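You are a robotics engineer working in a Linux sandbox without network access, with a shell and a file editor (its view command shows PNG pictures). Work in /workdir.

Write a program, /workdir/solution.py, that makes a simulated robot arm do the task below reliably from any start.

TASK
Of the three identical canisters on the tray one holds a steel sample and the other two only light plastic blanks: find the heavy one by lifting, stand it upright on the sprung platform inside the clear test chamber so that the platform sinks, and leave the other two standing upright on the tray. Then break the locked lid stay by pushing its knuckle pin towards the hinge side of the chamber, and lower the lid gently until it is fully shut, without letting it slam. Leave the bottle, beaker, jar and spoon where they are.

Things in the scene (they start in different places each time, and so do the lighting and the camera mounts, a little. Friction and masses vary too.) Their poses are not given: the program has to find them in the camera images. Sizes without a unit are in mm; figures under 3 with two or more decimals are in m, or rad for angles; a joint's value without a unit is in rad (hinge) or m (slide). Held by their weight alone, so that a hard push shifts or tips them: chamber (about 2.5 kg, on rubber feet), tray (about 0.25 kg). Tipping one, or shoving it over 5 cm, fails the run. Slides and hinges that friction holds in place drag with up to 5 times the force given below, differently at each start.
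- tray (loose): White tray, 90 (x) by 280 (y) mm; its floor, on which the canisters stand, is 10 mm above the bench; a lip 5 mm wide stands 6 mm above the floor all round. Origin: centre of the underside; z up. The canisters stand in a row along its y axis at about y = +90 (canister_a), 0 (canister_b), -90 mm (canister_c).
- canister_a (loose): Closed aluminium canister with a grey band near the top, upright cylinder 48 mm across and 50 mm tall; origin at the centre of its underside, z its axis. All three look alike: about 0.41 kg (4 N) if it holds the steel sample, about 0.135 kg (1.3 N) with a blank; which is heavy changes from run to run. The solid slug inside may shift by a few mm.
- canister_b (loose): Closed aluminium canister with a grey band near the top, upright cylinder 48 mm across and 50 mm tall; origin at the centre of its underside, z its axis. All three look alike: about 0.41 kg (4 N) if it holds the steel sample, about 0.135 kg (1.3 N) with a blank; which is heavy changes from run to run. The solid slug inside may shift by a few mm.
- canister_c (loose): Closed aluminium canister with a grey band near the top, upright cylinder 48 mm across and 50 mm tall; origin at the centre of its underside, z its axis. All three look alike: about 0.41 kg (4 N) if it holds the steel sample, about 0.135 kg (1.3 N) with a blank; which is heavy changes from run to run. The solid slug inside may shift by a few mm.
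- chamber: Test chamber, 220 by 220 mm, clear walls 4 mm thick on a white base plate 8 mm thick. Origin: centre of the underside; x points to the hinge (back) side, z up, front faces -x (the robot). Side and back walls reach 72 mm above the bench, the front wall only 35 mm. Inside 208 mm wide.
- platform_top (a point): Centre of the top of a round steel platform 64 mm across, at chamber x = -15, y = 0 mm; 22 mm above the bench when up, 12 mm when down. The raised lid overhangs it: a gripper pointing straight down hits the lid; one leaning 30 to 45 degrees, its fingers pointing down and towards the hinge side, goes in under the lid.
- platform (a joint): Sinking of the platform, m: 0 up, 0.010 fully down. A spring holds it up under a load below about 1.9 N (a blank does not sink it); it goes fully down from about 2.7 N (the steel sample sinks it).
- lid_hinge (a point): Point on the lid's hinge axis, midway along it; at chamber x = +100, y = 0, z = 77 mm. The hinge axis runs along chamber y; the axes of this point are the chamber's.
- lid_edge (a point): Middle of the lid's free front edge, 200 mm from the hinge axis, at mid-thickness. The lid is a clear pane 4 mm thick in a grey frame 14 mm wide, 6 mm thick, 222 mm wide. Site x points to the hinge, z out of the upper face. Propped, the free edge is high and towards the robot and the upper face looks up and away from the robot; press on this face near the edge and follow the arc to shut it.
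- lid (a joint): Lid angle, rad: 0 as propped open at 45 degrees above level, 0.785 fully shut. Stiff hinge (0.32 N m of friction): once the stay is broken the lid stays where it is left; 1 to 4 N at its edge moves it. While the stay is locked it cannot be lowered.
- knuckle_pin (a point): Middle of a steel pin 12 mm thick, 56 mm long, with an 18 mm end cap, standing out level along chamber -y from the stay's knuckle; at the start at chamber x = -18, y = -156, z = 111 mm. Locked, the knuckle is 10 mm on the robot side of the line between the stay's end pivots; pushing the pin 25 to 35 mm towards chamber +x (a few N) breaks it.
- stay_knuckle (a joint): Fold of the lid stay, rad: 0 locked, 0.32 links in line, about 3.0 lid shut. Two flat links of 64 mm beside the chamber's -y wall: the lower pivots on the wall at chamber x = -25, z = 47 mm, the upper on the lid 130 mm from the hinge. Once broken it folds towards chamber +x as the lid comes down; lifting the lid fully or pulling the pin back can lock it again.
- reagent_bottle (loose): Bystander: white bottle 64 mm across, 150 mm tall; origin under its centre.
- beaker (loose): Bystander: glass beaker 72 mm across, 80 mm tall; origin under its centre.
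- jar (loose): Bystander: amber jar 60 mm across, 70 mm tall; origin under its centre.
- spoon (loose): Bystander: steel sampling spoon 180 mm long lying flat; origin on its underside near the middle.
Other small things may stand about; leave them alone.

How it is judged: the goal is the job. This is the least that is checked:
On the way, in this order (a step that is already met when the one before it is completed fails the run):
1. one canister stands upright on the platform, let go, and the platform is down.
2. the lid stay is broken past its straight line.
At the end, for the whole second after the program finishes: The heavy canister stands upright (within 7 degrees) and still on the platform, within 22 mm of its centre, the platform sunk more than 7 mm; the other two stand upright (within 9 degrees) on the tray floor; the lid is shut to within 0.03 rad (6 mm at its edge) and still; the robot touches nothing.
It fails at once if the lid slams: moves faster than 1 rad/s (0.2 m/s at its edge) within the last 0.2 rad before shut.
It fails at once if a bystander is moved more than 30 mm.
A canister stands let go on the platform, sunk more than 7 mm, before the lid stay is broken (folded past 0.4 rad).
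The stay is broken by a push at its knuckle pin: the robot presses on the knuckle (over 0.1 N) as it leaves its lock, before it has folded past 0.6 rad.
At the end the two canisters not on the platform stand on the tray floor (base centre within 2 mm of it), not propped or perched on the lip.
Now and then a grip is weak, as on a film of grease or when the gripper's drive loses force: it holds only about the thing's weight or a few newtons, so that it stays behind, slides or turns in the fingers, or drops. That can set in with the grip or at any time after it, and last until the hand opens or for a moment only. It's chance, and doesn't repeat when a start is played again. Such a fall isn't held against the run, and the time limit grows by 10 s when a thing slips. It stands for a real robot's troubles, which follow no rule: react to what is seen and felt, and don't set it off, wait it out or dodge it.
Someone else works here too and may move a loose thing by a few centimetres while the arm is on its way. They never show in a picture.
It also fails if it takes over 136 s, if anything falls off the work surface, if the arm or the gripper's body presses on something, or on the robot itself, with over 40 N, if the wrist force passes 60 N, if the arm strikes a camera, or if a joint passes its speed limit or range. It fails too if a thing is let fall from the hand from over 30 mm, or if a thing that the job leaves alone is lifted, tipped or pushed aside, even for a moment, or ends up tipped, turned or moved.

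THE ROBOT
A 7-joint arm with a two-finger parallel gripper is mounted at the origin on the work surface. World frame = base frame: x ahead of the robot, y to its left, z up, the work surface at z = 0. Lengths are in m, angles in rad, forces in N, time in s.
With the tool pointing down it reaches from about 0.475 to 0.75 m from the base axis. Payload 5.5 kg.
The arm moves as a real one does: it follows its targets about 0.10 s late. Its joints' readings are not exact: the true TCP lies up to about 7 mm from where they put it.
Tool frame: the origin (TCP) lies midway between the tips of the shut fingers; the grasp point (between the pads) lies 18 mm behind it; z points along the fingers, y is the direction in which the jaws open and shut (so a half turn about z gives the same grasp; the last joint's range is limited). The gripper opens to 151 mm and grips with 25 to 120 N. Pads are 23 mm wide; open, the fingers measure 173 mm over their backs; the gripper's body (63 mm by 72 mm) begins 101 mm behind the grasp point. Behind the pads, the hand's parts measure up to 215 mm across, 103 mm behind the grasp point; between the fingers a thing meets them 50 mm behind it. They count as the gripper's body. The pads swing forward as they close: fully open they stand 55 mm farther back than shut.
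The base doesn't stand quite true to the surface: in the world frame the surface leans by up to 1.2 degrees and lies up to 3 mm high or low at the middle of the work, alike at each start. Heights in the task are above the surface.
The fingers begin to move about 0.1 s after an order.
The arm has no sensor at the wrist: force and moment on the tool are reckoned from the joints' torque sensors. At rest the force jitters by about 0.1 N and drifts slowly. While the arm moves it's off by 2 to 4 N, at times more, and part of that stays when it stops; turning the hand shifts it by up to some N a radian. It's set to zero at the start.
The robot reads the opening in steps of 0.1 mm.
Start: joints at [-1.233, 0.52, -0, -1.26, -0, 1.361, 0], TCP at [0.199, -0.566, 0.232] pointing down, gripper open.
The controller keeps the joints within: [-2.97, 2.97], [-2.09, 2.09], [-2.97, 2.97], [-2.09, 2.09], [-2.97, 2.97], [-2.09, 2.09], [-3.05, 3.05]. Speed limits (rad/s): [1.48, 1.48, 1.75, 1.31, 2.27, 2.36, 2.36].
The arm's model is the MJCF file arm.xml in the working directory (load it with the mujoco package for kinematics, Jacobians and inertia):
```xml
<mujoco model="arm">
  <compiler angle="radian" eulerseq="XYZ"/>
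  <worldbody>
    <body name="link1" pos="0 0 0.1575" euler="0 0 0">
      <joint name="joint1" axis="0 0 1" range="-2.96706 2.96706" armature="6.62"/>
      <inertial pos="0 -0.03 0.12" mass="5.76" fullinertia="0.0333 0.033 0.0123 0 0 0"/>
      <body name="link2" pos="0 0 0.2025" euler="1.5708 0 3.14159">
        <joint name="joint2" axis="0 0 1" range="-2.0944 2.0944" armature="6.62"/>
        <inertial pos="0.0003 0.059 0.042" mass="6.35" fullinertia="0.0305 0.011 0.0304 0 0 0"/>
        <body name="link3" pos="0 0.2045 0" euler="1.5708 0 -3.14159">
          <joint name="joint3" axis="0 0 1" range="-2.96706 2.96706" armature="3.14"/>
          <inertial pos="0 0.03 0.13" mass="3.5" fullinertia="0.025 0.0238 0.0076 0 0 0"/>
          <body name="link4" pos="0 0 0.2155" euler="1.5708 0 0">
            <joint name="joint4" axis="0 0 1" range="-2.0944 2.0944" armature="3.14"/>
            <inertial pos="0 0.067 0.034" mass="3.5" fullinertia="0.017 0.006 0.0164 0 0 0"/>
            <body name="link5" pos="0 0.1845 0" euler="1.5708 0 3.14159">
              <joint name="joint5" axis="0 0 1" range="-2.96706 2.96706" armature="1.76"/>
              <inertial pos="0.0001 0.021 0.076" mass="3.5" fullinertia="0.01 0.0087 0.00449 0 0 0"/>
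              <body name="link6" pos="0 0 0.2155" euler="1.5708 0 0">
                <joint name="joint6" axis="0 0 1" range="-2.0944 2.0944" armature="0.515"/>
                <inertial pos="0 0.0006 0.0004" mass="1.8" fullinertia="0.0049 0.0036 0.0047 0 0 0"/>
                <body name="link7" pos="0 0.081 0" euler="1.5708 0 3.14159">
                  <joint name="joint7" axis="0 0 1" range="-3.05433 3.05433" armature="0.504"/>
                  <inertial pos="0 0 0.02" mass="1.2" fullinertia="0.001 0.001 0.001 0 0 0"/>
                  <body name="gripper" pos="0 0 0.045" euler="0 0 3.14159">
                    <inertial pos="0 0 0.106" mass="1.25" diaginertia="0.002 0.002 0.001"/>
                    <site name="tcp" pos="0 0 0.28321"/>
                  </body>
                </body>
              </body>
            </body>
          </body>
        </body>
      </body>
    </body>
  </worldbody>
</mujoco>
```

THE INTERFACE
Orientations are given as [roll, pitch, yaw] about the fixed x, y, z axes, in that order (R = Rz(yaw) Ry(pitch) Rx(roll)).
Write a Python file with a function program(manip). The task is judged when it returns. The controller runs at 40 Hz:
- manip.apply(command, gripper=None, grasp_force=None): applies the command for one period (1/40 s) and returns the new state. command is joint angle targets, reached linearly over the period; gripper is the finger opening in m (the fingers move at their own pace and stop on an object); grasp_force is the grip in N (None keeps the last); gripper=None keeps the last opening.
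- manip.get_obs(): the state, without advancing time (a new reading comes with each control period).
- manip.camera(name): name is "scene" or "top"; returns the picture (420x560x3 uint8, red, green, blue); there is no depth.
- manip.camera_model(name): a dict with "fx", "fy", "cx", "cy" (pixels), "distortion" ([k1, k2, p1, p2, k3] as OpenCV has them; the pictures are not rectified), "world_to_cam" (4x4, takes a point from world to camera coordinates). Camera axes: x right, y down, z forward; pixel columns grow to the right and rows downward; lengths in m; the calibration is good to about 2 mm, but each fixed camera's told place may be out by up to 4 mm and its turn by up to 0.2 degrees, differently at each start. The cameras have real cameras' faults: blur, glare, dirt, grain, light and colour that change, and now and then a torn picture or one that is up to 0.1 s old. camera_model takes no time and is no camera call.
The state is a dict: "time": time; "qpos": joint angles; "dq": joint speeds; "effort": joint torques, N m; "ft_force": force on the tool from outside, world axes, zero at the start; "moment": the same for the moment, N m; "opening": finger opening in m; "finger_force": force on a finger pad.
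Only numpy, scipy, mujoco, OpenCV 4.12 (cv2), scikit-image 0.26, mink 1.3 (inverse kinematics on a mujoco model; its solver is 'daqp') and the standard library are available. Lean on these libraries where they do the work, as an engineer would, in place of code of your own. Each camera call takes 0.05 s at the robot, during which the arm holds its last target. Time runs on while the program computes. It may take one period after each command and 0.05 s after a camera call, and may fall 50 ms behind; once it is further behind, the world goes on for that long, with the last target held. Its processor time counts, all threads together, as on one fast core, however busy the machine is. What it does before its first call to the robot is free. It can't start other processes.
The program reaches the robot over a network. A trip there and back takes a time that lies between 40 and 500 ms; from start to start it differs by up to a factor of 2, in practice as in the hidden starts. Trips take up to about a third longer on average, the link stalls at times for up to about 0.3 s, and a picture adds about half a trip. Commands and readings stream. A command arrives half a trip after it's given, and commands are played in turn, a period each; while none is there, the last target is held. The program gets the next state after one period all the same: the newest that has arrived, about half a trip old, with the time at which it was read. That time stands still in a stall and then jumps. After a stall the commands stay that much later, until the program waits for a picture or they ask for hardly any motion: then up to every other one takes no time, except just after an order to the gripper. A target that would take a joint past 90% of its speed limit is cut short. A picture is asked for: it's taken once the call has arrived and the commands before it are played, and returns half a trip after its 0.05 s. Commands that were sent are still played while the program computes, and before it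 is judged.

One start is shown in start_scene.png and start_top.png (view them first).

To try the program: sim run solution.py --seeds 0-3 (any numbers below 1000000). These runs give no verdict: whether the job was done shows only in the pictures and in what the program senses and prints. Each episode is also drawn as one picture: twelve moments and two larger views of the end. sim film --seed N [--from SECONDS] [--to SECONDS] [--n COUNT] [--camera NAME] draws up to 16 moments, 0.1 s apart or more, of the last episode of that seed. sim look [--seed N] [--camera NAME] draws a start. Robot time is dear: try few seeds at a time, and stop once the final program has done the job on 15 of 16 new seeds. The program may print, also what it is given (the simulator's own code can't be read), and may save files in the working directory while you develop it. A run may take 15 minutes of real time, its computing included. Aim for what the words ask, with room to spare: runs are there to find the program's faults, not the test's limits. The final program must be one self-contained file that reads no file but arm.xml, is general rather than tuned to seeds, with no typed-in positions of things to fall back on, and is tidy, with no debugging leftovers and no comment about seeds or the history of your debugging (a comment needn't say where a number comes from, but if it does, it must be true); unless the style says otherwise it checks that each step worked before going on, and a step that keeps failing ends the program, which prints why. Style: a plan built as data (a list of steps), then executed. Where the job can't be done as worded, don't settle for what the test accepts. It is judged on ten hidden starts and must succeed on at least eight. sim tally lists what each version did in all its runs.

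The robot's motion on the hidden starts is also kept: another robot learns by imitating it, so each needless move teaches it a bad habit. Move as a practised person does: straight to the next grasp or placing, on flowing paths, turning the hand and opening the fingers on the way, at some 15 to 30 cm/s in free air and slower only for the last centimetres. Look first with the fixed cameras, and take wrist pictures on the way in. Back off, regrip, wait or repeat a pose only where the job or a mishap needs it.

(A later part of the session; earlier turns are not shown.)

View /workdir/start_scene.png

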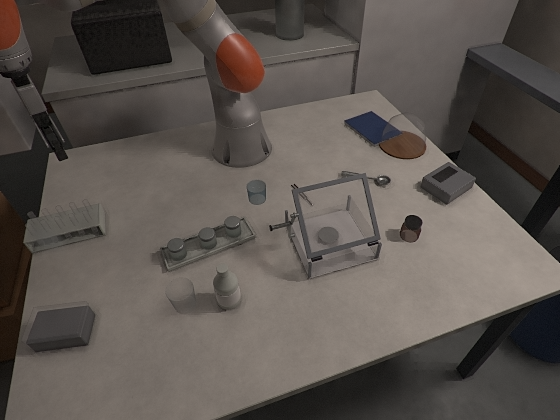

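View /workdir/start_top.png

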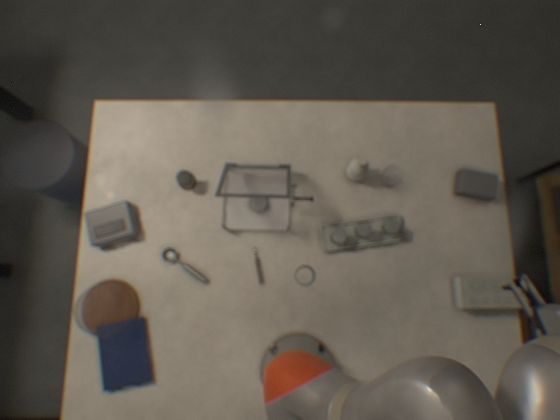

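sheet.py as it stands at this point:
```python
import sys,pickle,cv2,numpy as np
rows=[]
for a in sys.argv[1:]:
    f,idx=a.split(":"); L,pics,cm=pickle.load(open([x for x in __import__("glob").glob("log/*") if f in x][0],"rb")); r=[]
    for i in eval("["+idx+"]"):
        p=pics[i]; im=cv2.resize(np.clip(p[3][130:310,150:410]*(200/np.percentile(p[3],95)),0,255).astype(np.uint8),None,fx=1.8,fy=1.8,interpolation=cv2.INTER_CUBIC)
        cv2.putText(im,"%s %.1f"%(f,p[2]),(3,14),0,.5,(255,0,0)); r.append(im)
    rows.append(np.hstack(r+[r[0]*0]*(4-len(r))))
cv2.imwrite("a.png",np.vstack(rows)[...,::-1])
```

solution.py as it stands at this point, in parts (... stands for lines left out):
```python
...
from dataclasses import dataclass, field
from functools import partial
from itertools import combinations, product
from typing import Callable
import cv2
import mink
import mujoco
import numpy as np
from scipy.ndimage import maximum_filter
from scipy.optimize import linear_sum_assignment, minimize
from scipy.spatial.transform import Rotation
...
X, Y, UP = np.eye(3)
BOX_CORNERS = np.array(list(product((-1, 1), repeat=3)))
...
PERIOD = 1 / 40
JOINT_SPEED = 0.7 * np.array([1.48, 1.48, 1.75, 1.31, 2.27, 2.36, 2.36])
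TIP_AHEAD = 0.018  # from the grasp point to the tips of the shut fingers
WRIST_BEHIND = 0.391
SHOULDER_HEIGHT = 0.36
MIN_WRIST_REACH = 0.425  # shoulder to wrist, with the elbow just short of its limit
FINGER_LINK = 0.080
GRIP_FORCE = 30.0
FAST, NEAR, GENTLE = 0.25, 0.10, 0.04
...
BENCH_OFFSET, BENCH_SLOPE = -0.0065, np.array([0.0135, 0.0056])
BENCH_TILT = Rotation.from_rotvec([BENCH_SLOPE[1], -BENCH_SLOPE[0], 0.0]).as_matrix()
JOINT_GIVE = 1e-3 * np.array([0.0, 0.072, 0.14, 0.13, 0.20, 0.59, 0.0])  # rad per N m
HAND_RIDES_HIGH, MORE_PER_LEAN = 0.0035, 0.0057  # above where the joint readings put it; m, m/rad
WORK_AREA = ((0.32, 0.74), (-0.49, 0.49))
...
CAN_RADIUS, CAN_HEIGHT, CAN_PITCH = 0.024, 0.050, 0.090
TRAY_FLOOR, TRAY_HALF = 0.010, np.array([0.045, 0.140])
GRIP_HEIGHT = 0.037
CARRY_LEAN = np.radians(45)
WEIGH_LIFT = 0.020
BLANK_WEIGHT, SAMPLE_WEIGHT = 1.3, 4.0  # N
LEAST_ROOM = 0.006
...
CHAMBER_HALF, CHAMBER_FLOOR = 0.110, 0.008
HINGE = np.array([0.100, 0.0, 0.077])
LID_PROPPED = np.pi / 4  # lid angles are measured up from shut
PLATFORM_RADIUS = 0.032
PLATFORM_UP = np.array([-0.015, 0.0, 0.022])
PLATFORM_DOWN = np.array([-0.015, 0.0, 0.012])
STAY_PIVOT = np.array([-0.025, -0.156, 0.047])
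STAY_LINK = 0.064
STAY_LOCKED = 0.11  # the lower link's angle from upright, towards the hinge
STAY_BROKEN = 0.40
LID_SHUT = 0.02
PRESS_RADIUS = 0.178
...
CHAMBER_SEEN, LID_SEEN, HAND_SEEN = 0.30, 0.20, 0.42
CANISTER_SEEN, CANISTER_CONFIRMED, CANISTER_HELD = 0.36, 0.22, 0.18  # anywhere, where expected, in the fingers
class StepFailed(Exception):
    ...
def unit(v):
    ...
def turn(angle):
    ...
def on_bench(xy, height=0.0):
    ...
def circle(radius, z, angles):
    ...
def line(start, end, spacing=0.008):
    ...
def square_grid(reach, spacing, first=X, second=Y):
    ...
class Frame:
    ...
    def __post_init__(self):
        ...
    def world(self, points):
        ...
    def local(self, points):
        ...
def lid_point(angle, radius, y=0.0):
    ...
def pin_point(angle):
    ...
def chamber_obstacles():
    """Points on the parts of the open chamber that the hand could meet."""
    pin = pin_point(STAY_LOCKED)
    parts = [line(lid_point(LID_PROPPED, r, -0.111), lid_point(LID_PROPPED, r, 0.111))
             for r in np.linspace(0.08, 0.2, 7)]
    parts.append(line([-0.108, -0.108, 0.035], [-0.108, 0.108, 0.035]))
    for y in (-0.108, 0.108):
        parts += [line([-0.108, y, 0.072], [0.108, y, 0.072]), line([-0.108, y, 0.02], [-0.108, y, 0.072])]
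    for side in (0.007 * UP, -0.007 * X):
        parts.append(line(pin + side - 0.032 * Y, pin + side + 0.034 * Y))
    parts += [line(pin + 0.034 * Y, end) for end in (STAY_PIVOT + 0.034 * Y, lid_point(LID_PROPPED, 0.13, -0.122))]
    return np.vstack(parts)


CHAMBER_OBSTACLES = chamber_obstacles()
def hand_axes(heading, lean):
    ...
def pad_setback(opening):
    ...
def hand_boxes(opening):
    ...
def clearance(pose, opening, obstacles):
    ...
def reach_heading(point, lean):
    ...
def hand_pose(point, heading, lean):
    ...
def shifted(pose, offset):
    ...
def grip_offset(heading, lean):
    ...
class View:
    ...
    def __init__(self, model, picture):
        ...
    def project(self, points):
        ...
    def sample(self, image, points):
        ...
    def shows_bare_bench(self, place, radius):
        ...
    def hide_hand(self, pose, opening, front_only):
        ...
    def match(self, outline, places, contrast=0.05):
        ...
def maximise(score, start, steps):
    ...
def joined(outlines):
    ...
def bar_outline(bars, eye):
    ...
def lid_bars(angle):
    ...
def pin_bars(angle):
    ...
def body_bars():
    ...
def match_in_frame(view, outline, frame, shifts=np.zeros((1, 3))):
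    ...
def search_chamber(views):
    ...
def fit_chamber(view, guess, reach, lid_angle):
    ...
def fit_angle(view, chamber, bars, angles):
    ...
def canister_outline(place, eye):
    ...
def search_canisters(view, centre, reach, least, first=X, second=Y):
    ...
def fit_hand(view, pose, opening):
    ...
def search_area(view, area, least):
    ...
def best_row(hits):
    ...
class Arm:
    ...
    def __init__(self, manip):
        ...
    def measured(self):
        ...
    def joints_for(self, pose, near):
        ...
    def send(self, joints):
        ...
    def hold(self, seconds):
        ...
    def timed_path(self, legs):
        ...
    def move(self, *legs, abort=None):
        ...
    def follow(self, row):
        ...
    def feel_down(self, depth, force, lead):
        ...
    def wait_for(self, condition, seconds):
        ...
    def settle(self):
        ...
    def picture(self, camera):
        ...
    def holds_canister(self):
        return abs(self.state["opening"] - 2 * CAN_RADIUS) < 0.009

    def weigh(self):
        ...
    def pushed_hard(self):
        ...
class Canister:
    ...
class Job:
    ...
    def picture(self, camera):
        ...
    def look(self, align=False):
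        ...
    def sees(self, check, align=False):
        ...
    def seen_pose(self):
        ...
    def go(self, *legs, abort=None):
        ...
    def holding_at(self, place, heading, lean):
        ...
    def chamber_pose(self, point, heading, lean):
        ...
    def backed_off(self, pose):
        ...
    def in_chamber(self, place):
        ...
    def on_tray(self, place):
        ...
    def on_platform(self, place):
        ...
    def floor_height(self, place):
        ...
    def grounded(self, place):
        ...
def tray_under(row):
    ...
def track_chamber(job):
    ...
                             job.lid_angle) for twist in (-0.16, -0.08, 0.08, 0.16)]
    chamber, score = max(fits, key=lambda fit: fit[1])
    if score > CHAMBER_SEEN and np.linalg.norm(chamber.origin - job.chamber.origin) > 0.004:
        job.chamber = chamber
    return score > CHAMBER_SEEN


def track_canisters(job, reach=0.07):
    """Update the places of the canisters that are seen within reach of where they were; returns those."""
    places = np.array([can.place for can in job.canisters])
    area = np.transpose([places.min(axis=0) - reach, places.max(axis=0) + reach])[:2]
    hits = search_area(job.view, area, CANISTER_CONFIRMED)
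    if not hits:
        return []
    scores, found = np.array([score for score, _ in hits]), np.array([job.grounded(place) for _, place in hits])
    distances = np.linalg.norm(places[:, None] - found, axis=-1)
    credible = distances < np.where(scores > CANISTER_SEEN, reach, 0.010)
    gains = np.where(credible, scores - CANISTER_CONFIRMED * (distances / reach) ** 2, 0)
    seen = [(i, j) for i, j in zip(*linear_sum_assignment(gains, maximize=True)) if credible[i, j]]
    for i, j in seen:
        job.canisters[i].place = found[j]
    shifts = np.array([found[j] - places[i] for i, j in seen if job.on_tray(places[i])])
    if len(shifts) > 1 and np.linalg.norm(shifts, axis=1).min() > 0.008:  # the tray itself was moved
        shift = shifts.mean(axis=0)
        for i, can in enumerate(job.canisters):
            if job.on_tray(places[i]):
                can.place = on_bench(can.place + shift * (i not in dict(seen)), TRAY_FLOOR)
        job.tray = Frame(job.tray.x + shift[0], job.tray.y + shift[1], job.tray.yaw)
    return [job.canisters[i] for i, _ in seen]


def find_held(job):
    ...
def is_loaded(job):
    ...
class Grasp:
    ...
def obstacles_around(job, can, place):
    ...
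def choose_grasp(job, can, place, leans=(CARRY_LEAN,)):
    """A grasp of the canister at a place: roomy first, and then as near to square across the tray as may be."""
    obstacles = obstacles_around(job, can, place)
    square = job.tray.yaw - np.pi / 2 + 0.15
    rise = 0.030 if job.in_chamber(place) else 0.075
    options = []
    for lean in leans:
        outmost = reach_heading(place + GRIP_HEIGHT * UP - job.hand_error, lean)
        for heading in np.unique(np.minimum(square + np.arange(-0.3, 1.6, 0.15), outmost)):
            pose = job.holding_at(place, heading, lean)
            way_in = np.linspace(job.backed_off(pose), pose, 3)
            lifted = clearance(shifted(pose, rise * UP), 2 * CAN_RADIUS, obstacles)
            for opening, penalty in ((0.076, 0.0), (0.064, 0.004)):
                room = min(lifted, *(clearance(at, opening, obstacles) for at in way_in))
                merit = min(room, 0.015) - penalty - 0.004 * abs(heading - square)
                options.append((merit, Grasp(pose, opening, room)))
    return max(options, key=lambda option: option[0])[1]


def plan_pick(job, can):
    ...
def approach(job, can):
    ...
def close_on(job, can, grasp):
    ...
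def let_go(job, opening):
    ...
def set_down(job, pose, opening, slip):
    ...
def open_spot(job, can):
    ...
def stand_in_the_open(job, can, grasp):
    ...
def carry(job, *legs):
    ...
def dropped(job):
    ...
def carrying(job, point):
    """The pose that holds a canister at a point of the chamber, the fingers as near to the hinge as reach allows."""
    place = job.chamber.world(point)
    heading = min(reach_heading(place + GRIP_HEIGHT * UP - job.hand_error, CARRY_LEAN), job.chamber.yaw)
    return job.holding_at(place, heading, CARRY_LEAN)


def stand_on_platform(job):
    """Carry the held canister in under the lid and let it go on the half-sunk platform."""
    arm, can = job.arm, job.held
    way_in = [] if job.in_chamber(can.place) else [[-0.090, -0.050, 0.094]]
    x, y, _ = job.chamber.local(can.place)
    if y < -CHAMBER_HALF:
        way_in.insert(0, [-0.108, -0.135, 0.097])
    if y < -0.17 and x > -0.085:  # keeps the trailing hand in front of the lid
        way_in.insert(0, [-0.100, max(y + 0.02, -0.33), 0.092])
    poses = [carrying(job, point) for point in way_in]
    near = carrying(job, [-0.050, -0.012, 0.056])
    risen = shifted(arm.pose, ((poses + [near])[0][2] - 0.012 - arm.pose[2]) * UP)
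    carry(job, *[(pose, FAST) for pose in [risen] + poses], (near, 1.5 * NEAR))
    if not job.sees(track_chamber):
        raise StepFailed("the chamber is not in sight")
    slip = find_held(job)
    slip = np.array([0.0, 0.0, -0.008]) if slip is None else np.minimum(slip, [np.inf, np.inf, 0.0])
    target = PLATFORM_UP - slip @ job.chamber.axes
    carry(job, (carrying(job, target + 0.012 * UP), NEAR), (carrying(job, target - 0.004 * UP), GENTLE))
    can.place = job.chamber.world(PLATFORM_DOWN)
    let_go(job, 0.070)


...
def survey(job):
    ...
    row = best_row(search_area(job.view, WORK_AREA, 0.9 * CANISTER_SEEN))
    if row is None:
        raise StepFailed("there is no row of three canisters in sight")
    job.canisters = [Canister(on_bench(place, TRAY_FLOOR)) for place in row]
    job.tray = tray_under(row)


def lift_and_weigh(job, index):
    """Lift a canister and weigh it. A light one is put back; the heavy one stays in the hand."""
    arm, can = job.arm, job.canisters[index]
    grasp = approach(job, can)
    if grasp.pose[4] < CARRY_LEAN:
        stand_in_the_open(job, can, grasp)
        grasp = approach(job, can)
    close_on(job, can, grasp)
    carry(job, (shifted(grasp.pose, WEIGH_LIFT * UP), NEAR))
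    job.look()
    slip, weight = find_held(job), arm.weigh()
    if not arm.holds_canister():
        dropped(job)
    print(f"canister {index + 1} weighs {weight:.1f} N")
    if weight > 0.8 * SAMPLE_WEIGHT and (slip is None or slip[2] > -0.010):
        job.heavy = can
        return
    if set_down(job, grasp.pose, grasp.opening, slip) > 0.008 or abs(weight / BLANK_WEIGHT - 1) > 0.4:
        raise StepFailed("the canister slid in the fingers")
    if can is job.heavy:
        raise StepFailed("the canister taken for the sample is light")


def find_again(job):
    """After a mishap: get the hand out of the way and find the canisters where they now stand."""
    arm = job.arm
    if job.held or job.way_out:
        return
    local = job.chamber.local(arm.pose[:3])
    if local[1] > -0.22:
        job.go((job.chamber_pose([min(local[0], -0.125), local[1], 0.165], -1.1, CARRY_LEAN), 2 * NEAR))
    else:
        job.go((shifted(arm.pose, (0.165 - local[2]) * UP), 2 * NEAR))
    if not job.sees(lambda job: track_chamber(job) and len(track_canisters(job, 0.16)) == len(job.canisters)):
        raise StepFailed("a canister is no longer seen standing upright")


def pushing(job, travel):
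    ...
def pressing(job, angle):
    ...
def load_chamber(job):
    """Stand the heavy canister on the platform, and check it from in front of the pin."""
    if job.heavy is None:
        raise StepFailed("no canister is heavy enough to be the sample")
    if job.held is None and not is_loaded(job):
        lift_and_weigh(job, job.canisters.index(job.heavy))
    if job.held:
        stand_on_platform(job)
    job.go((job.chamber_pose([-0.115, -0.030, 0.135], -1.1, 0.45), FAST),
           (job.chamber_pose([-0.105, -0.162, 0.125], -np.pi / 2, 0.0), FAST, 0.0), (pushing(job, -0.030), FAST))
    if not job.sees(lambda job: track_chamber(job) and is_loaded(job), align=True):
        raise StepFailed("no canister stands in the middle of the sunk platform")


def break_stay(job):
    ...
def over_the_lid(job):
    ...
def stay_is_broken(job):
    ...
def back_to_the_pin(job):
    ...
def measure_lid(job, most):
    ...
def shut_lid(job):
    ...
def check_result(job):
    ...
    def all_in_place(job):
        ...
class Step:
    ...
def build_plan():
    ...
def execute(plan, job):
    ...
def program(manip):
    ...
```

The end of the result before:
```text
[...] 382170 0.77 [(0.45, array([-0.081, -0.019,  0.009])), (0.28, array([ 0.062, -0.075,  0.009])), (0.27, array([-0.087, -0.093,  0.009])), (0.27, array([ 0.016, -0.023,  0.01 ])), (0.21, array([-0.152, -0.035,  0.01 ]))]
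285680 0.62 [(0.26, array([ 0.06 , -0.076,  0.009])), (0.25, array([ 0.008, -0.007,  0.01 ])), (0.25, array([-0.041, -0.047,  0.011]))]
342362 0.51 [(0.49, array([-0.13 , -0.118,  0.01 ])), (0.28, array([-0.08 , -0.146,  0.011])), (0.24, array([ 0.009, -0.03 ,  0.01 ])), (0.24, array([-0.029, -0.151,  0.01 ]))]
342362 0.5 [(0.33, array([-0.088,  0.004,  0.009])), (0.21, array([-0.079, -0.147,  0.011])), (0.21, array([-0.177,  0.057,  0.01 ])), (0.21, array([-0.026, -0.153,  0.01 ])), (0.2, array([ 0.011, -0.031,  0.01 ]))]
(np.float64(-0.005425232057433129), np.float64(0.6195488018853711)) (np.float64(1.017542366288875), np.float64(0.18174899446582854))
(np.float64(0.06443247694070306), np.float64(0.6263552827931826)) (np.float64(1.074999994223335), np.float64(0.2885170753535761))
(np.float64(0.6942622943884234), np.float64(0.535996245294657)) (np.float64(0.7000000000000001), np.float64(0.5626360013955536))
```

```bash
cd /workdir; python - <<'E'
s=open("solution.py").read()
def rep(a,b):
    global s
    assert a in s,a
    s=s.replace(a,b)
rep('''def track_canisters(job, reach=0.07):
    """Update the places of the canisters that are seen within reach of where they were; returns those."""''','''def track_canisters(job, reach=0.07, least=CANISTER_SEEN):
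    """Update the places of the canisters that are seen within reach of where they were; returns those.

    A canister is taken to have moved only if its outline at the new place scores at least least.
    """''')
rep("np.where(scores > CANISTER_SEEN, reach","np.where(scores > least, reach")
rep("len(track_canisters(job, 0.16)) == len(job.canisters)):","len(track_canisters(job, 0.16, 0.8 * CANISTER_SEEN)) == 3):")
open("solution.py","w").write(s)
E
cat > inj.py <<'E'

_J=[]; _jp=survey
def survey(job): _J.append(job); _jp(job)
_st={"n":0}
def _hook(s,g):
    job=_J[0]
    if "y" not in _st:
        _st["y"]=YS[int(abs(job.chamber.x)*1e7)%len(YS)]; print("inject at",_st["y"])
    if _st["y"]=="lift":
        if s.tag=="lift_and_weigh" and job.held and _st["n"]==0: _st["n"]=1
        if 0<_st["n"]<16: _st["n"]+=1; return 0.0505
        return g
    if s.tag=="stand_on_platform" and job.held and _st["n"]==0 and job.chamber.local(job.arm.pose[:3])[1]>_st["y"] and job.arm.pose[2]>.07: _st["n"]=1
    if 0<_st["n"]<14: _st["n"]+=1; return 0.0505
    return g
HOOK.append(_hook)
E
rm -f log/*; t(){ (cat solution.py rec.py; echo "YS=[$1]"; cat inj.py) > devi.py; sim run devi.py --seeds $2 | grep -v "drawn"; }; t '"lift"' 11-12; t -.03 17; t -.16 16; t -.05 14
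```

```text
seed 11: ran (32.3 s, 0.52 s of it while the program computed)
  peaks (forces smoothed over 0.04 s; joint_speed as a share of its limit): {'wrist_N': 23.44, 'joint_speed': 0.7}
  printed:
    inject at lift
        4.0 fit_hand [1.9, -4.5, 0.65]
        7.0 search_canisters [(0.39, [0.3, -3.0, -18.1])]
    canister 1 weighs 3.9 N
    weigh canister 1: the canister slid in the fingers
        12.7 search_canisters [(0.53, [0.2, -1.9, -1.0])]
    canister 1 weighs 4.0 N
        16.2 search_canisters [(0.44, [0.5, 0.9, -0.0])]
        20.5 fit_hand [-4.8, -1.0, 0.69]
        20.5 search_canisters [(0.51, [0.4, 0.8, 0.0])]
        24.5 fit_angle [0.666, 0.755]
        24.5 fit_angle [0.709, 0.718]
        27.2 fit_angle [0.046, 0.631]
        30.7 fit_angle [-0.015, 0.649]
        30.7 search_canisters [(0.43, [-0.7, -1.1, 0.0])]
    Done: the sample is on the platform and the lid is shut.
    log/1799220756919.pkl
seed 12: ran (48.97 s, 0.68 s of it while the program computed)
  peaks (forces smoothed over 0.04 s; joint_speed as a share of its limit): {'wrist_N': 23.32, 'joint_speed': 0.7}
  printed:
    inject at lift
        4.2 fit_hand [9.1, -0.9, 0.59]
        7.4 search_canisters [(0.34, [0.2, -1.7, -19.1])]
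    canister 1 weighs 1.4 N
    weigh canister 1: the canister slid in the fingers
        14.7 search_canisters [(0.34, [-0.2, 1.5, -1.8])]
    canister 1 weighs 1.4 N
        20.9 search_canisters [(0.34, [-0.1, 2.8, -3.4])]
    canister 2 weighs 1.4 N
        27.0 search_canisters [(0.48, [0.0, 0.2, -1.3])]
    canister 3 weighs 4.1 N
        30.4 search_canisters [(0.25, [-1.1, -1.7, -3.1])]
        35.0 search_canisters [(0.38, [2.1, -0.4, 0.0])]
        39.1 fit_angle [0.675, 0.252]
        39.1 fit_angle [0.693, 0.366]
        41.8 fit_angle [0.037, 0.474]
        47.4 fit_angle [-0.011, 0.477]
        47.4 search_canisters [(0.35, [2.9, -1.0, 0.0])]
    Done: the sample is on the platform and the lid is shut.
    log/1799220788838.pkl
2 run
seed 17: ran (37.33 s, 1.63 s of it while the program computed)
  peaks (forces smoothed over 0.04 s; joint_speed as a share of its limit): {'wrist_N': 18.63, 'joint_speed': 0.7}
  printed:
    inject at -0.03
        4.3 fit_hand [8.0, -3.2, 0.66]
        7.6 search_canisters [(0.46, [0.0, -0.0, -0.5])]
    canister 1 weighs 1.3 N
        14.0 search_canisters [(0.41, [-0.0, -0.7, 4.3])]
    canister 2 weighs 3.8 N
        17.4 search_canisters [(0.21, [-6.3, -11.2, -11.8])]
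    load the chamber: the canister fell out of the fingers
        19.3 search_canisters []
        19.3 plan_pick Grasp(pose=array([ 0.511 ,  0.1247,  0.0436, -1.5382,  0.7854]), opening=0.076, room=0.006993488734753803)
        21.3 plan_pick Grasp(pose=array([ 0.5106,  0.1251,  0.0436, -1.5382,  0.7854]), opening=0.076, room=0.00666392706509761)
        24.6 search_canisters [(0.61, [-2.3, -4.2, -8.0])]
    canister 2 weighs 19.7 N
    load the chamber: the chamber is not in sight
    load the chamber: the chamber is not in sight
    load the chamber: the chamber is not in sight
    Stopped: could not load the chamber.
    log/1799220861725.pkl
1 run
seed 16: ran (29.49 s, 1.4 s of it while the program computed)
  peaks (forces smoothed over 0.04 s; joint_speed as a share of its limit): {'wrist_N': 25.12, 'joint_speed': 0.7}; upsets: ['chamber was moved 20 mm at 9.2 s']
  printed:
    inject at -0.16
        4.0 fit_hand [7.7, 1.3, 0.55]
        6.9 search_canisters [(0.48, [0.3, -2.1, -6.7])]
    canister 1 weighs 4.3 N
    load the chamber: the canister fell out of the fingers
        11.7 search_canisters []
        11.7 plan_pick Grasp(pose=array([ 0.4606,  0.049 ,  0.0346, -1.3956,  0.7854]), opening=0.076, room=0.00842947373473338)
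        13.3 plan_pick Grasp(pose=array([ 0.4634,  0.0483,  0.0346, -1.3956,  0.7854]), opening=0.076, room=0.011068452440100643)
        16.3 search_canisters [(0.53, [-0.3, -0.8, -1.5])]
    canister 1 weighs 19.5 N
    load the chamber: the chamber is not in sight
    load the chamber: the chamber is not in sight
    load the chamber: the chamber is not in sight
    Stopped: could not load the chamber.
    log/1799220943600.pkl
1 run
seed 14: ran (33.17 s, 1.95 s of it while the program computed)
  peaks (forces smoothed over 0.04 s; joint_speed as a share of its limit): {'wrist_N': 6.85, 'joint_speed': 0.7}
  printed:
    inject at -0.05
        7.1 search_canisters [(0.37, [0.3, -2.9, 5.9])]
    canister 1 weighs 1.3 N
        13.1 search_canisters [(0.36, [0.0, 0.5, -1.4])]
    canister 2 weighs 1.3 N
        19.0 search_canisters [(0.6, [-0.1, -0.4, -0.8])]
    canister 3 weighs 4.1 N
        22.1 search_canisters []
    load the chamber: the canister fell out of the fingers
    load the chamber: a canister is no longer seen standing upright
    load the chamber: a canister is no longer seen standing upright
    load the chamber: a canister is no longer seen standing upright
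    Stopped: could not load the chamber.
    log/1799221003762.pkl
1 run
```

```bash
cd /workdir; python - <<'E'
import pickle,numpy as np
np.set_printoptions(precision=3,suppress=True,linewidth=200)
for f,a in (("log/1799220943600.pkl",12.5),("log/1799220861725.pkl",21)):
  L,pics,cm=pickle.load(open(f,"rb"))
  for l in [l for l in L if a<l["time"]<a+7][::12]: print(round(l["time"],1),l["tag"],l["pose"],l["cmd"],((l["cmd"]-l["qpos"])*1e3).round(1),l["ft_force"].round(0))
E
python sheet.py 943600:5,6,7,-1 861725:8,9,10,-1 003762:8,-1; sim film --seed 16 --from 13 --to 21 --n 8 --camera top
```

View /workdir/a.png

```text
12.5 approach [ 0.454  0.084  0.097 -1.395  0.785] [ 0.719  0.737  0.    -1.704 -0.688  1.261  2.524] [-114.3  116.8   -0.3   33.5   28.1  -29.6   97.4] [-1.  2.  5.]
13.5 close_on [ 0.455  0.083  0.096 -1.396  0.785] [ 0.719  0.737  0.    -1.705 -0.689  1.26   2.524] [-0.4  0.6 -0.  -0.3 -0.4 -0.9  0.4] [-0.  0.  2.]
13.8 close_on [ 0.457  0.072  0.076 -1.396  0.785] [ 0.699  0.768 -0.    -1.721 -0.711  1.217  2.546] [-20.2  31.    0.  -16.4 -23.2 -44.3  22.3] [-0.  0.  2.]
14.1 close_on [ 0.462  0.054  0.045 -1.396  0.785] [ 0.668  0.817 -0.    -1.739 -0.749  1.154  2.581] [-44.4  70.8  -0.1 -29.6 -53.9 -92.5  49.9] [-0.  0.  4.]
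14.4 close_on [ 0.463  0.048  0.035 -1.396  0.785] [ 0.658  0.835 -0.    -1.744 -0.764  1.133  2.594] [-23.8  39.4   0.  -12.2 -30.6 -47.   27.4] [-2.  0.  2.]
14.7 close_on [ 0.463  0.048  0.035 -1.396  0.785] [ 0.658  0.835 -0.    -1.744 -0.764  1.133  2.594] [-2.2  3.5 -0.6 -1.8 -1.9 -2.8  2.1] [-1. 16. 18.]
15.0 lift_and_weigh [ 0.463  0.048  0.035 -1.396  0.785] [ 0.658  0.835 -0.    -1.744 -0.764  1.133  2.594] [-0.4  0.6 -0.5 -1.   0.4  0.4  0.2] [-16.  13.  25.]
15.3 lift_and_weigh [ 0.463  0.048  0.047 -1.396  0.785] [ 0.658  0.811 -0.    -1.748 -0.757  1.148  2.578] [ -0.3 -23.5  -0.3  -4.2   6.7  14.5 -15.4] [-0. 10. 18.]
15.6 lift_and_weigh [ 0.463  0.048  0.055 -1.396  0.785] [ 0.658  0.795 -0.    -1.75  -0.753  1.159  2.567] [ -0.1 -36.   -0.3  -5.1   9.4  24.5 -23.1] [  2.  -1. -18.]
16.5 lift_and_weigh [ 0.463  0.048  0.055 -1.396  0.785] [ 0.658  0.795 -0.    -1.75  -0.753  1.159  2.567] [ 0.  -0.6 -0.4  0.1 -0.5  2.7  0.3] [  3.  -0. -18.]
16.8 lift_and_weigh [ 0.463  0.048  0.055 -1.396  0.785] [ 0.658  0.795 -0.    -1.75  -0.753  1.159  2.567] [ 0.  -0.6 -0.4  0.1 -0.5  2.7  0.3] [  2.  -0. -18.]
17.1 lift_and_weigh [ 0.463  0.048  0.055 -1.396  0.785] [ 0.658  0.795 -0.    -1.75  -0.753  1.159  2.567] [ 0.  -0.6 -0.4  0.1 -0.5  2.7  0.3] [  2.  -0. -18.]
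17.4 lift_and_weigh [ 0.463  0.048  0.055 -1.396  0.785] [ 0.658  0.795 -0.    -1.75  -0.753  1.159  2.567] [ 0.  -0.6 -0.4  0.2 -0.5  2.7  0.3] [  2.  -0. -18.]
17.7 stand_on_platform [ 0.463  0.048  0.075 -1.395  0.785] [ 0.658  0.754 -0.    -1.752 -0.742  1.187  2.539] [  0.1 -41.   -0.4  -2.2   9.9  30.7 -27.6] [  2.  -0. -18.]
17.9 stand_on_platform [ 0.48   0.07   0.122 -1.146  0.785] [ 0.715  0.608 -0.    -1.867 -0.851  1.126  2.43 ] [  57.6 -181.9   -0.4 -116.5 -100.   -34.3 -133.1] [  3.  -0. -21.]
18.2 stand_on_platform [ 0.516  0.11   0.121 -0.719  0.785] [ 0.759  0.516 -0.    -2.05  -1.134  0.891  2.372] [  82.2 -157.2    0.  -262.2 -369.8 -303.4 -106.1] [ -2.  -8. -15.]
18.6 stand_on_platform [ 0.543  0.134  0.098 -0.586  0.785] [ 0.742  0.569 -0.    -2.053 -1.283  0.799  2.404] [ -11.9   39.5   -0.3  -47.  -244.5 -165.4   23.5] [ -0.  -2. -12.]
18.9 stand_on_platform [ 0.55   0.14   0.092 -0.557  0.785] [ 0.737  0.583 -0.    -2.051 -1.32   0.778  2.414] [-13.   36.6  -0.    2.7 -99.7 -55.7  24.9] [  1.  -2. -17.]
21.4 close_on [ 0.509  0.18   0.094 -1.538  0.785] [ 0.739  0.984 -0.    -1.2   -0.568  1.539  2.47 ] [-0.  0.  0. -0. -0. -0. -0.] [0. 0. 1.]
21.7 close_on [ 0.51   0.168  0.083 -1.538  0.785] [ 0.727  0.985 -0.    -1.23  -0.576  1.508  2.478] [-12.7   0.7  -0.  -30.4  -8.1 -31.7   8.4] [0. 1. 1.]
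22.0 close_on [ 0.51   0.142  0.059 -1.538  0.785] [ 0.696  0.991 -0.    -1.296 -0.598  1.435  2.498] [ -42.9    6.3   -0.   -94.6  -29.  -102.6   27.6] [0. 1. 1.]
22.3 close_on [ 0.511  0.125  0.044 -1.538  0.785] [ 0.675  0.997 -0.    -1.334 -0.613  1.39   2.511] [ -44.    11.1   -0.   -87.3  -32.1 -100.    27.7] [-0.  0.  0.]
22.6 close_on [ 0.511  0.125  0.044 -1.538  0.785] [ 0.675  0.997 -0.    -1.334 -0.613  1.389  2.511] [-12.7   4.1   0.  -23.3  -9.8 -28.    7.9] [ 1. -0.  1.]
22.9 close_on [ 0.511  0.125  0.044 -1.538  0.785] [ 0.675  0.997 -0.    -1.334 -0.613  1.389  2.511] [-0.2  0.   0.  -0.4 -0.2 -0.6  0.2] [1. 0. 1.]
23.2 lift_and_weigh [ 0.511  0.125  0.044 -1.538  0.785] [ 0.675  0.997 -0.    -1.334 -0.613  1.389  2.511] [-0.1  0.4  0.2 -0.6  0.5 -0.2 -0.3] [ 5.  3. 10.]
23.5 lift_and_weigh [ 0.511  0.125  0.057 -1.538  0.785] [ 0.675  0.974 -0.    -1.337 -0.611  1.405  2.499] [ -0.1 -22.3   0.2  -3.7   2.4  15.8 -11.6] [ 5.  3. 10.]
23.8 lift_and_weigh [ 0.511  0.125  0.064 -1.538  0.785] [ 0.675  0.964 -0.    -1.339 -0.61   1.413  2.494] [  0.1 -29.6   0.1  -4.1   2.5  22.8 -15. ] [  5.  -2. -16.]
24.8 lift_and_weigh [ 0.511  0.125  0.064 -1.538  0.785] [ 0.675  0.964 -0.    -1.339 -0.61   1.413  2.494] [ 0.1 -0.5 -0.2 -0.  -0.3  2.8 -0.2] [  5.  -1. -15.]
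25.1 lift_and_weigh [ 0.511  0.125  0.064 -1.538  0.785] [ 0.675  0.964 -0.    -1.339 -0.61   1.413  2.494] [ 0.1 -0.5 -0.2 -0.  -0.3  2.8 -0.2] [  6.  -1. -16.]
25.4 lift_and_weigh [ 0.511  0.125  0.064 -1.538  0.785] [ 0.675  0.964 -0.    -1.339 -0.61   1.413  2.494] [ 0.1 -0.5 -0.2 -0.  -0.3  2.8 -0.2] [  6.  -1. -15.]
25.6 lift_and_weigh [ 0.511  0.125  0.064 -1.538  0.785] [ 0.675  0.964 -0.    -1.339 -0.61   1.413  2.494] [ 0.1 -0.4 -0.2 -0.  -0.3  2.8 -0.2] [  6.  -1. -16.]
25.9 stand_on_platform [ 0.512  0.125  0.075 -1.493  0.785] [ 0.684  0.928 -0.    -1.375 -0.631  1.396  2.473] [  9.3 -35.9  -0.2 -36.6 -21.2 -13.9 -21. ] [  5.  -1. -15.]
26.3 stand_on_platform [ 0.524  0.124  0.085 -1.175  0.785] [ 0.736  0.796 -0.    -1.624 -0.805  1.187  2.409] [  60.9 -166.9   -0.2 -285.2 -194.3 -224.   -85. ] [  5.  -1. -17.]
26.6 stand_on_platform [ 0.537  0.124  0.089 -0.82   0.785] [ 0.748  0.659 -0.    -1.899 -1.074  0.94   2.396] [  45.7 -225.3   -0.3 -447.5 -394.4 -394.3  -52.4] [ -2.  -1. -14.]
26.9 stand_on_platform [ 0.545  0.123  0.092 -0.613  0.785] [ 0.725  0.584 -0.    -2.051 -1.287  0.799  2.422] [ -18.5 -179.4   -0.2 -359.2 -426.8 -327.5   21. ] [  1.  -4. -14.]
27.9 stand_on_platform [ 0.545  0.123  0.092 -0.612  0.785] [ 0.725  0.584 -0.    -2.052 -1.289  0.798  2.422] [ 0.1 -0.5 -0.1  0.5 -0.5  1.6 -0.2] [  1.  -2. -15.]
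picture: /workdir/pics/part_0_16.png
```

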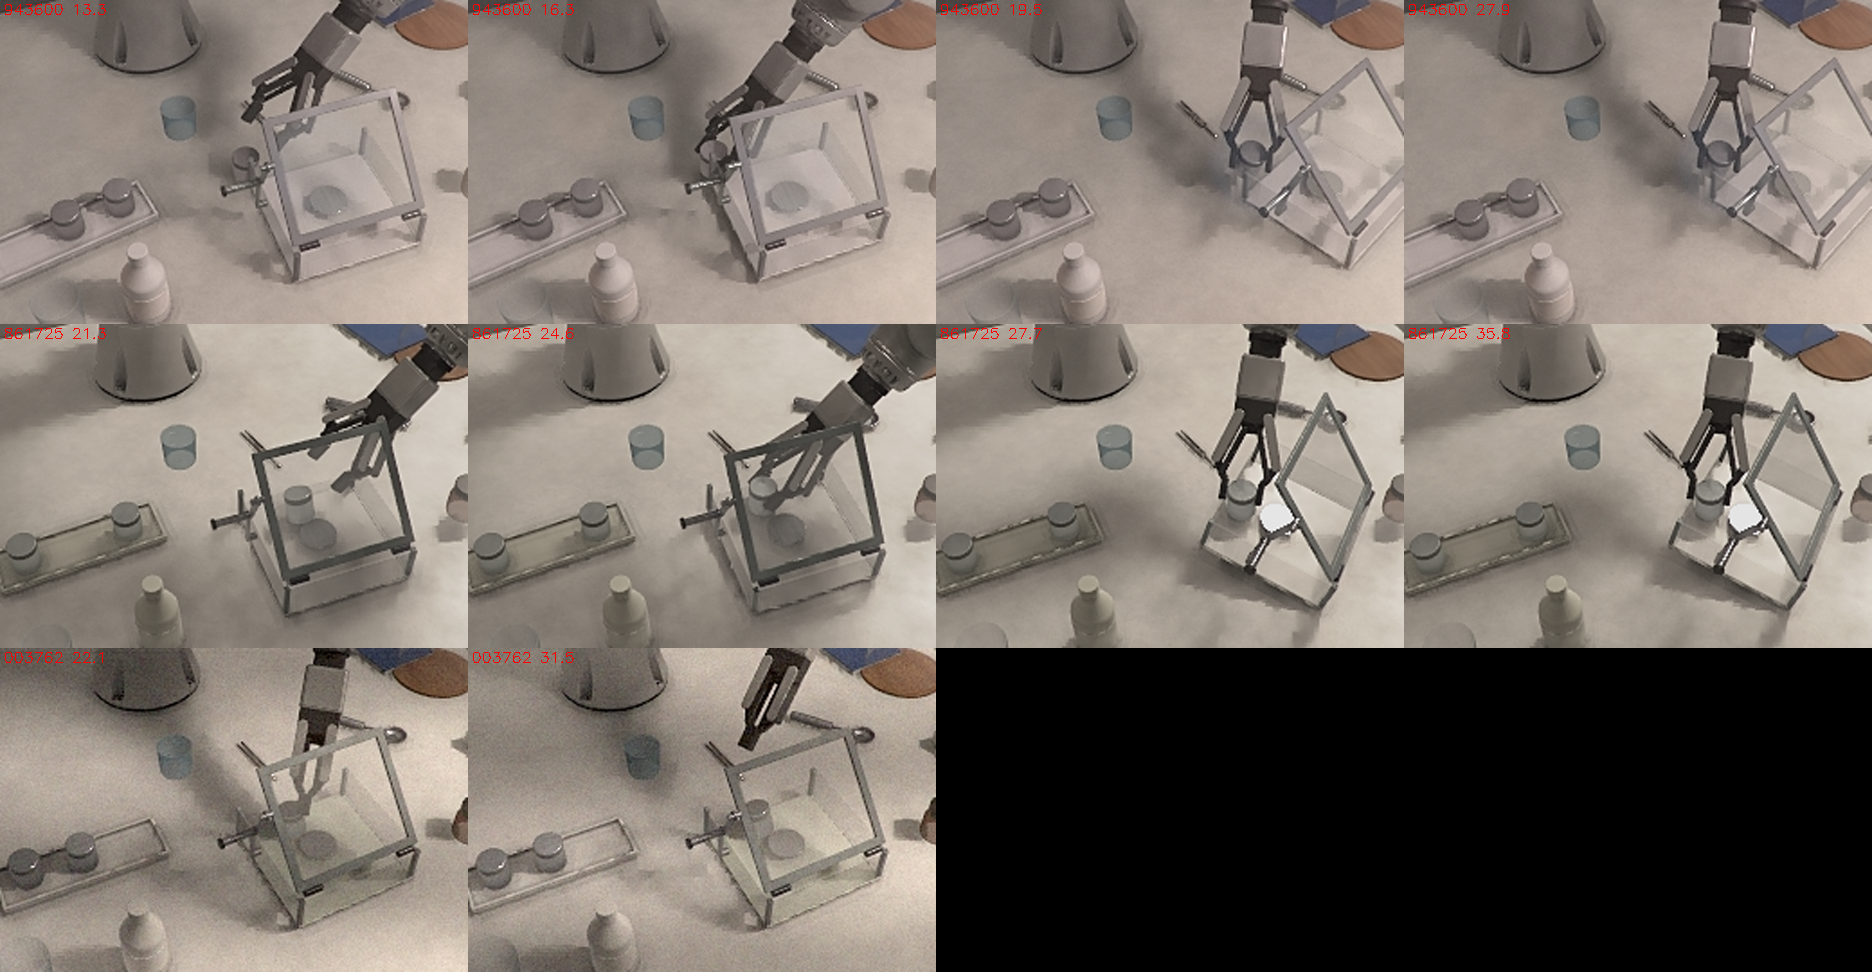

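```bash
cd /workdir; python - <<'E'
s=open("solution.py").read()
def rep(a,b):
    global s
    assert a in s,a
    s=s.replace(a,b)
rep("            lifted = clearance(shifted(pose, rise * UP), 2 * CAN_RADIUS, obstacles)\n","            closed = min(clearance(at, 2 * CAN_RADIUS, obstacles) for at in (pose, shifted(pose, rise * UP)))\n")
rep("min(lifted, *(","min(closed, *(")
rep('''        return abs(self.state["opening"] - 2 * CAN_RADIUS) < 0.009''','''        return -0.009 < self.state["opening"] - 2 * CAN_RADIUS < 0.002''')
rep('''    if weight > 0.8 * SAMPLE_WEIGHT and (slip is None or slip[2] > -0.010):''','''    if 0.8 < weight / SAMPLE_WEIGHT < 1.4 and (slip is None or slip[2] > -0.010):''')
rep('"the canister slid in the fingers"','"the canister did not hang freely and firmly in the fingers"')
rep("0.8 * CANISTER_SEEN)) == 3","0.75 * CANISTER_SEEN)) == 3")
rep('''    parts.append(line([-0.108, -0.108, 0.035], [-0.108, 0.108, 0.035]))''','''    parts += [line([-0.108, -0.108, z], [-0.108, 0.108, z]) for z in (0.022, 0.035)]''')
open("solution.py","w").write(s)
E
sed -i 's/0.0505/0.0495/' inj.py
cat > mc2.py <<'E'
# offline: which grasp is chosen for a canister that has landed upright somewhere, and how roomy the recovery paths are
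from solution import *
import solution as S
np.set_printoptions(precision=3,suppress=True,linewidth=170)
class M:
    def get_obs(s): return dict(qpos=np.array([-1.233,.52,0,-1.26,0,1.361,0]),opening=.15)
    def apply(s,q,g,f):
        if s.job: s.c.append((clearance(arm.pose,.048 if s.job.held else arm.opening,s.obs),s.job.chamber.local(arm.pose[:3])))
        return dict(qpos=q,opening=.046,ft_force=np.zeros(3),finger_force=30,time=0)
m=M(); arm=Arm(m)
Job.look=lambda s,align=False:None; S.track_chamber=lambda j:True; S.track_canisters=lambda j,*a:j.canisters; S.find_held=lambda j:np.zeros(3); S.is_loaded=lambda j:j.loaded; Arm.weigh=lambda s:4.0
class V: shows_bare_bench=lambda *a:True
S.print=lambda *a:None
_p=S.stand_on_platform
def p(j): _p(j); j.loaded=True
S.stand_on_platform=p
for ch in (Frame(.56,.14,.1),Frame(.6,.17,-.1)):
  for xy in [(-.11,-.3),(-.11,-.22),(-.11,-.18),(-.11,-.14),(-.138,-.11),(-.138,-.06),(-.078,-.078),(-.078,-.05),(-.078,-.02),(-.06,-.045),(-.07,.01),(-.035,-.01)]:
    m.job=None; arm.__init__(m); job=Job(arm,{}); job.view=V(); job.chamber=ch; job.tray=Frame(.47,-.24,0); job.loaded=False
    job.canisters=[Canister(job.tray.world([0,y,.01])) for y in(-.09,0,.09)]; can=job.heavy=job.canisters[2]
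    w=ch.world([*xy,0]); can.place=on_bench(w,job.floor_height(w))
    arm.move((job.holding_at(job.tray.world([0,0,.1]),-1.4,CARRY_LEAN),1),(carrying(job,[-.1,xy[1],.09]),1,0.0))
    m.job=job;m.c=[];m.obs=ch.world(CHAMBER_OBSTACLES)
    try: g=plan_pick(job,can); find_again(job); load_chamber(job); c=min(m.c,key=lambda c:c[0]); print(xy,g.pose[3:],g.opening,round(g.room,3),"path",round(c[0],3),c[1])
    except StepFailed as e: print(xy,e)
E
python mc2.py
```

```text
(-0.11, -0.3) [-1.421  0.785] 0.076 0.02 path 0.017 [-0.085 -0.16   0.116]
(-0.11, -0.22) [-1.421  0.785] 0.076 0.015 path 0.015 [-0.11  -0.205  0.065]
(-0.11, -0.18) [-1.271  0.5  ] 0.076 0.016 path 0.016 [-0.111 -0.173  0.049]
(-0.11, -0.14) [-1.571  0.   ] 0.076 0.004 path -0.002 [-0.106 -0.115  0.084]
(-0.138, -0.11) there is no room for the hand at the canister
(-0.138, -0.06) the arm cannot reach [ 0.394  0.064  0.095 -2.981  0.   ]
(-0.078, -0.078) there is no room for the hand at the canister
(-0.078, -0.05) there is no room for the hand at the canister
(-0.078, -0.02) there is no room for the hand at the canister
(-0.06, -0.045) [-0.091  0.25 ] 0.076 0.006 path 0.01 [-0.059 -0.045  0.041]
(-0.07, 0.01) [-0.071  0.25 ] 0.076 0.016 path 0.007 [-0.079  0.012  0.052]
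(-0.035, -0.01) [-0.821  0.785] 0.076 0.016 path 0.017 [-0.085 -0.16   0.116]
(-0.11, -0.3) [-1.421  0.785] 0.076 0.039 path 0.017 [-0.082 -0.161  0.115]
(-0.11, -0.22) [-1.421  0.785] 0.076 0.017 path 0.017 [-0.082 -0.161  0.115]
(-0.11, -0.18) [-1.421  0.25 ] 0.076 0.016 path 0.016 [-0.109 -0.181  0.033]
(-0.11, -0.14) [-1.721  0.   ] 0.076 0.004 path -0.003 [-0.108 -0.115  0.084]
(-0.138, -0.11) [-0.071  0.   ] 0.076 0.018 path 0.017 [-0.082 -0.161  0.115]
(-0.138, -0.06) [-0.221  0.   ] 0.076 0.012 path 0.012 [-0.138 -0.06   0.033]
(-0.078, -0.078) there is no room for the hand at the canister
(-0.078, -0.05) [-0.371  0.25 ] 0.076 0.008 path 0.003 [-0.083 -0.048  0.048]
(-0.078, -0.02) [-0.071  0.25 ] 0.076 0.018 path 0.011 [-0.089 -0.02   0.053]
(-0.06, -0.045) [-0.071  0.25 ] 0.076 0.008 path 0.008 [-0.059 -0.045  0.041]
(-0.07, 0.01) [-0.473  0.785] 0.076 0.011 path 0.01 [-0.081  0.015  0.056]
(-0.035, -0.01) [-0.971  0.785] 0.076 0.02 path 0.017 [-0.082 -0.161  0.115]
```

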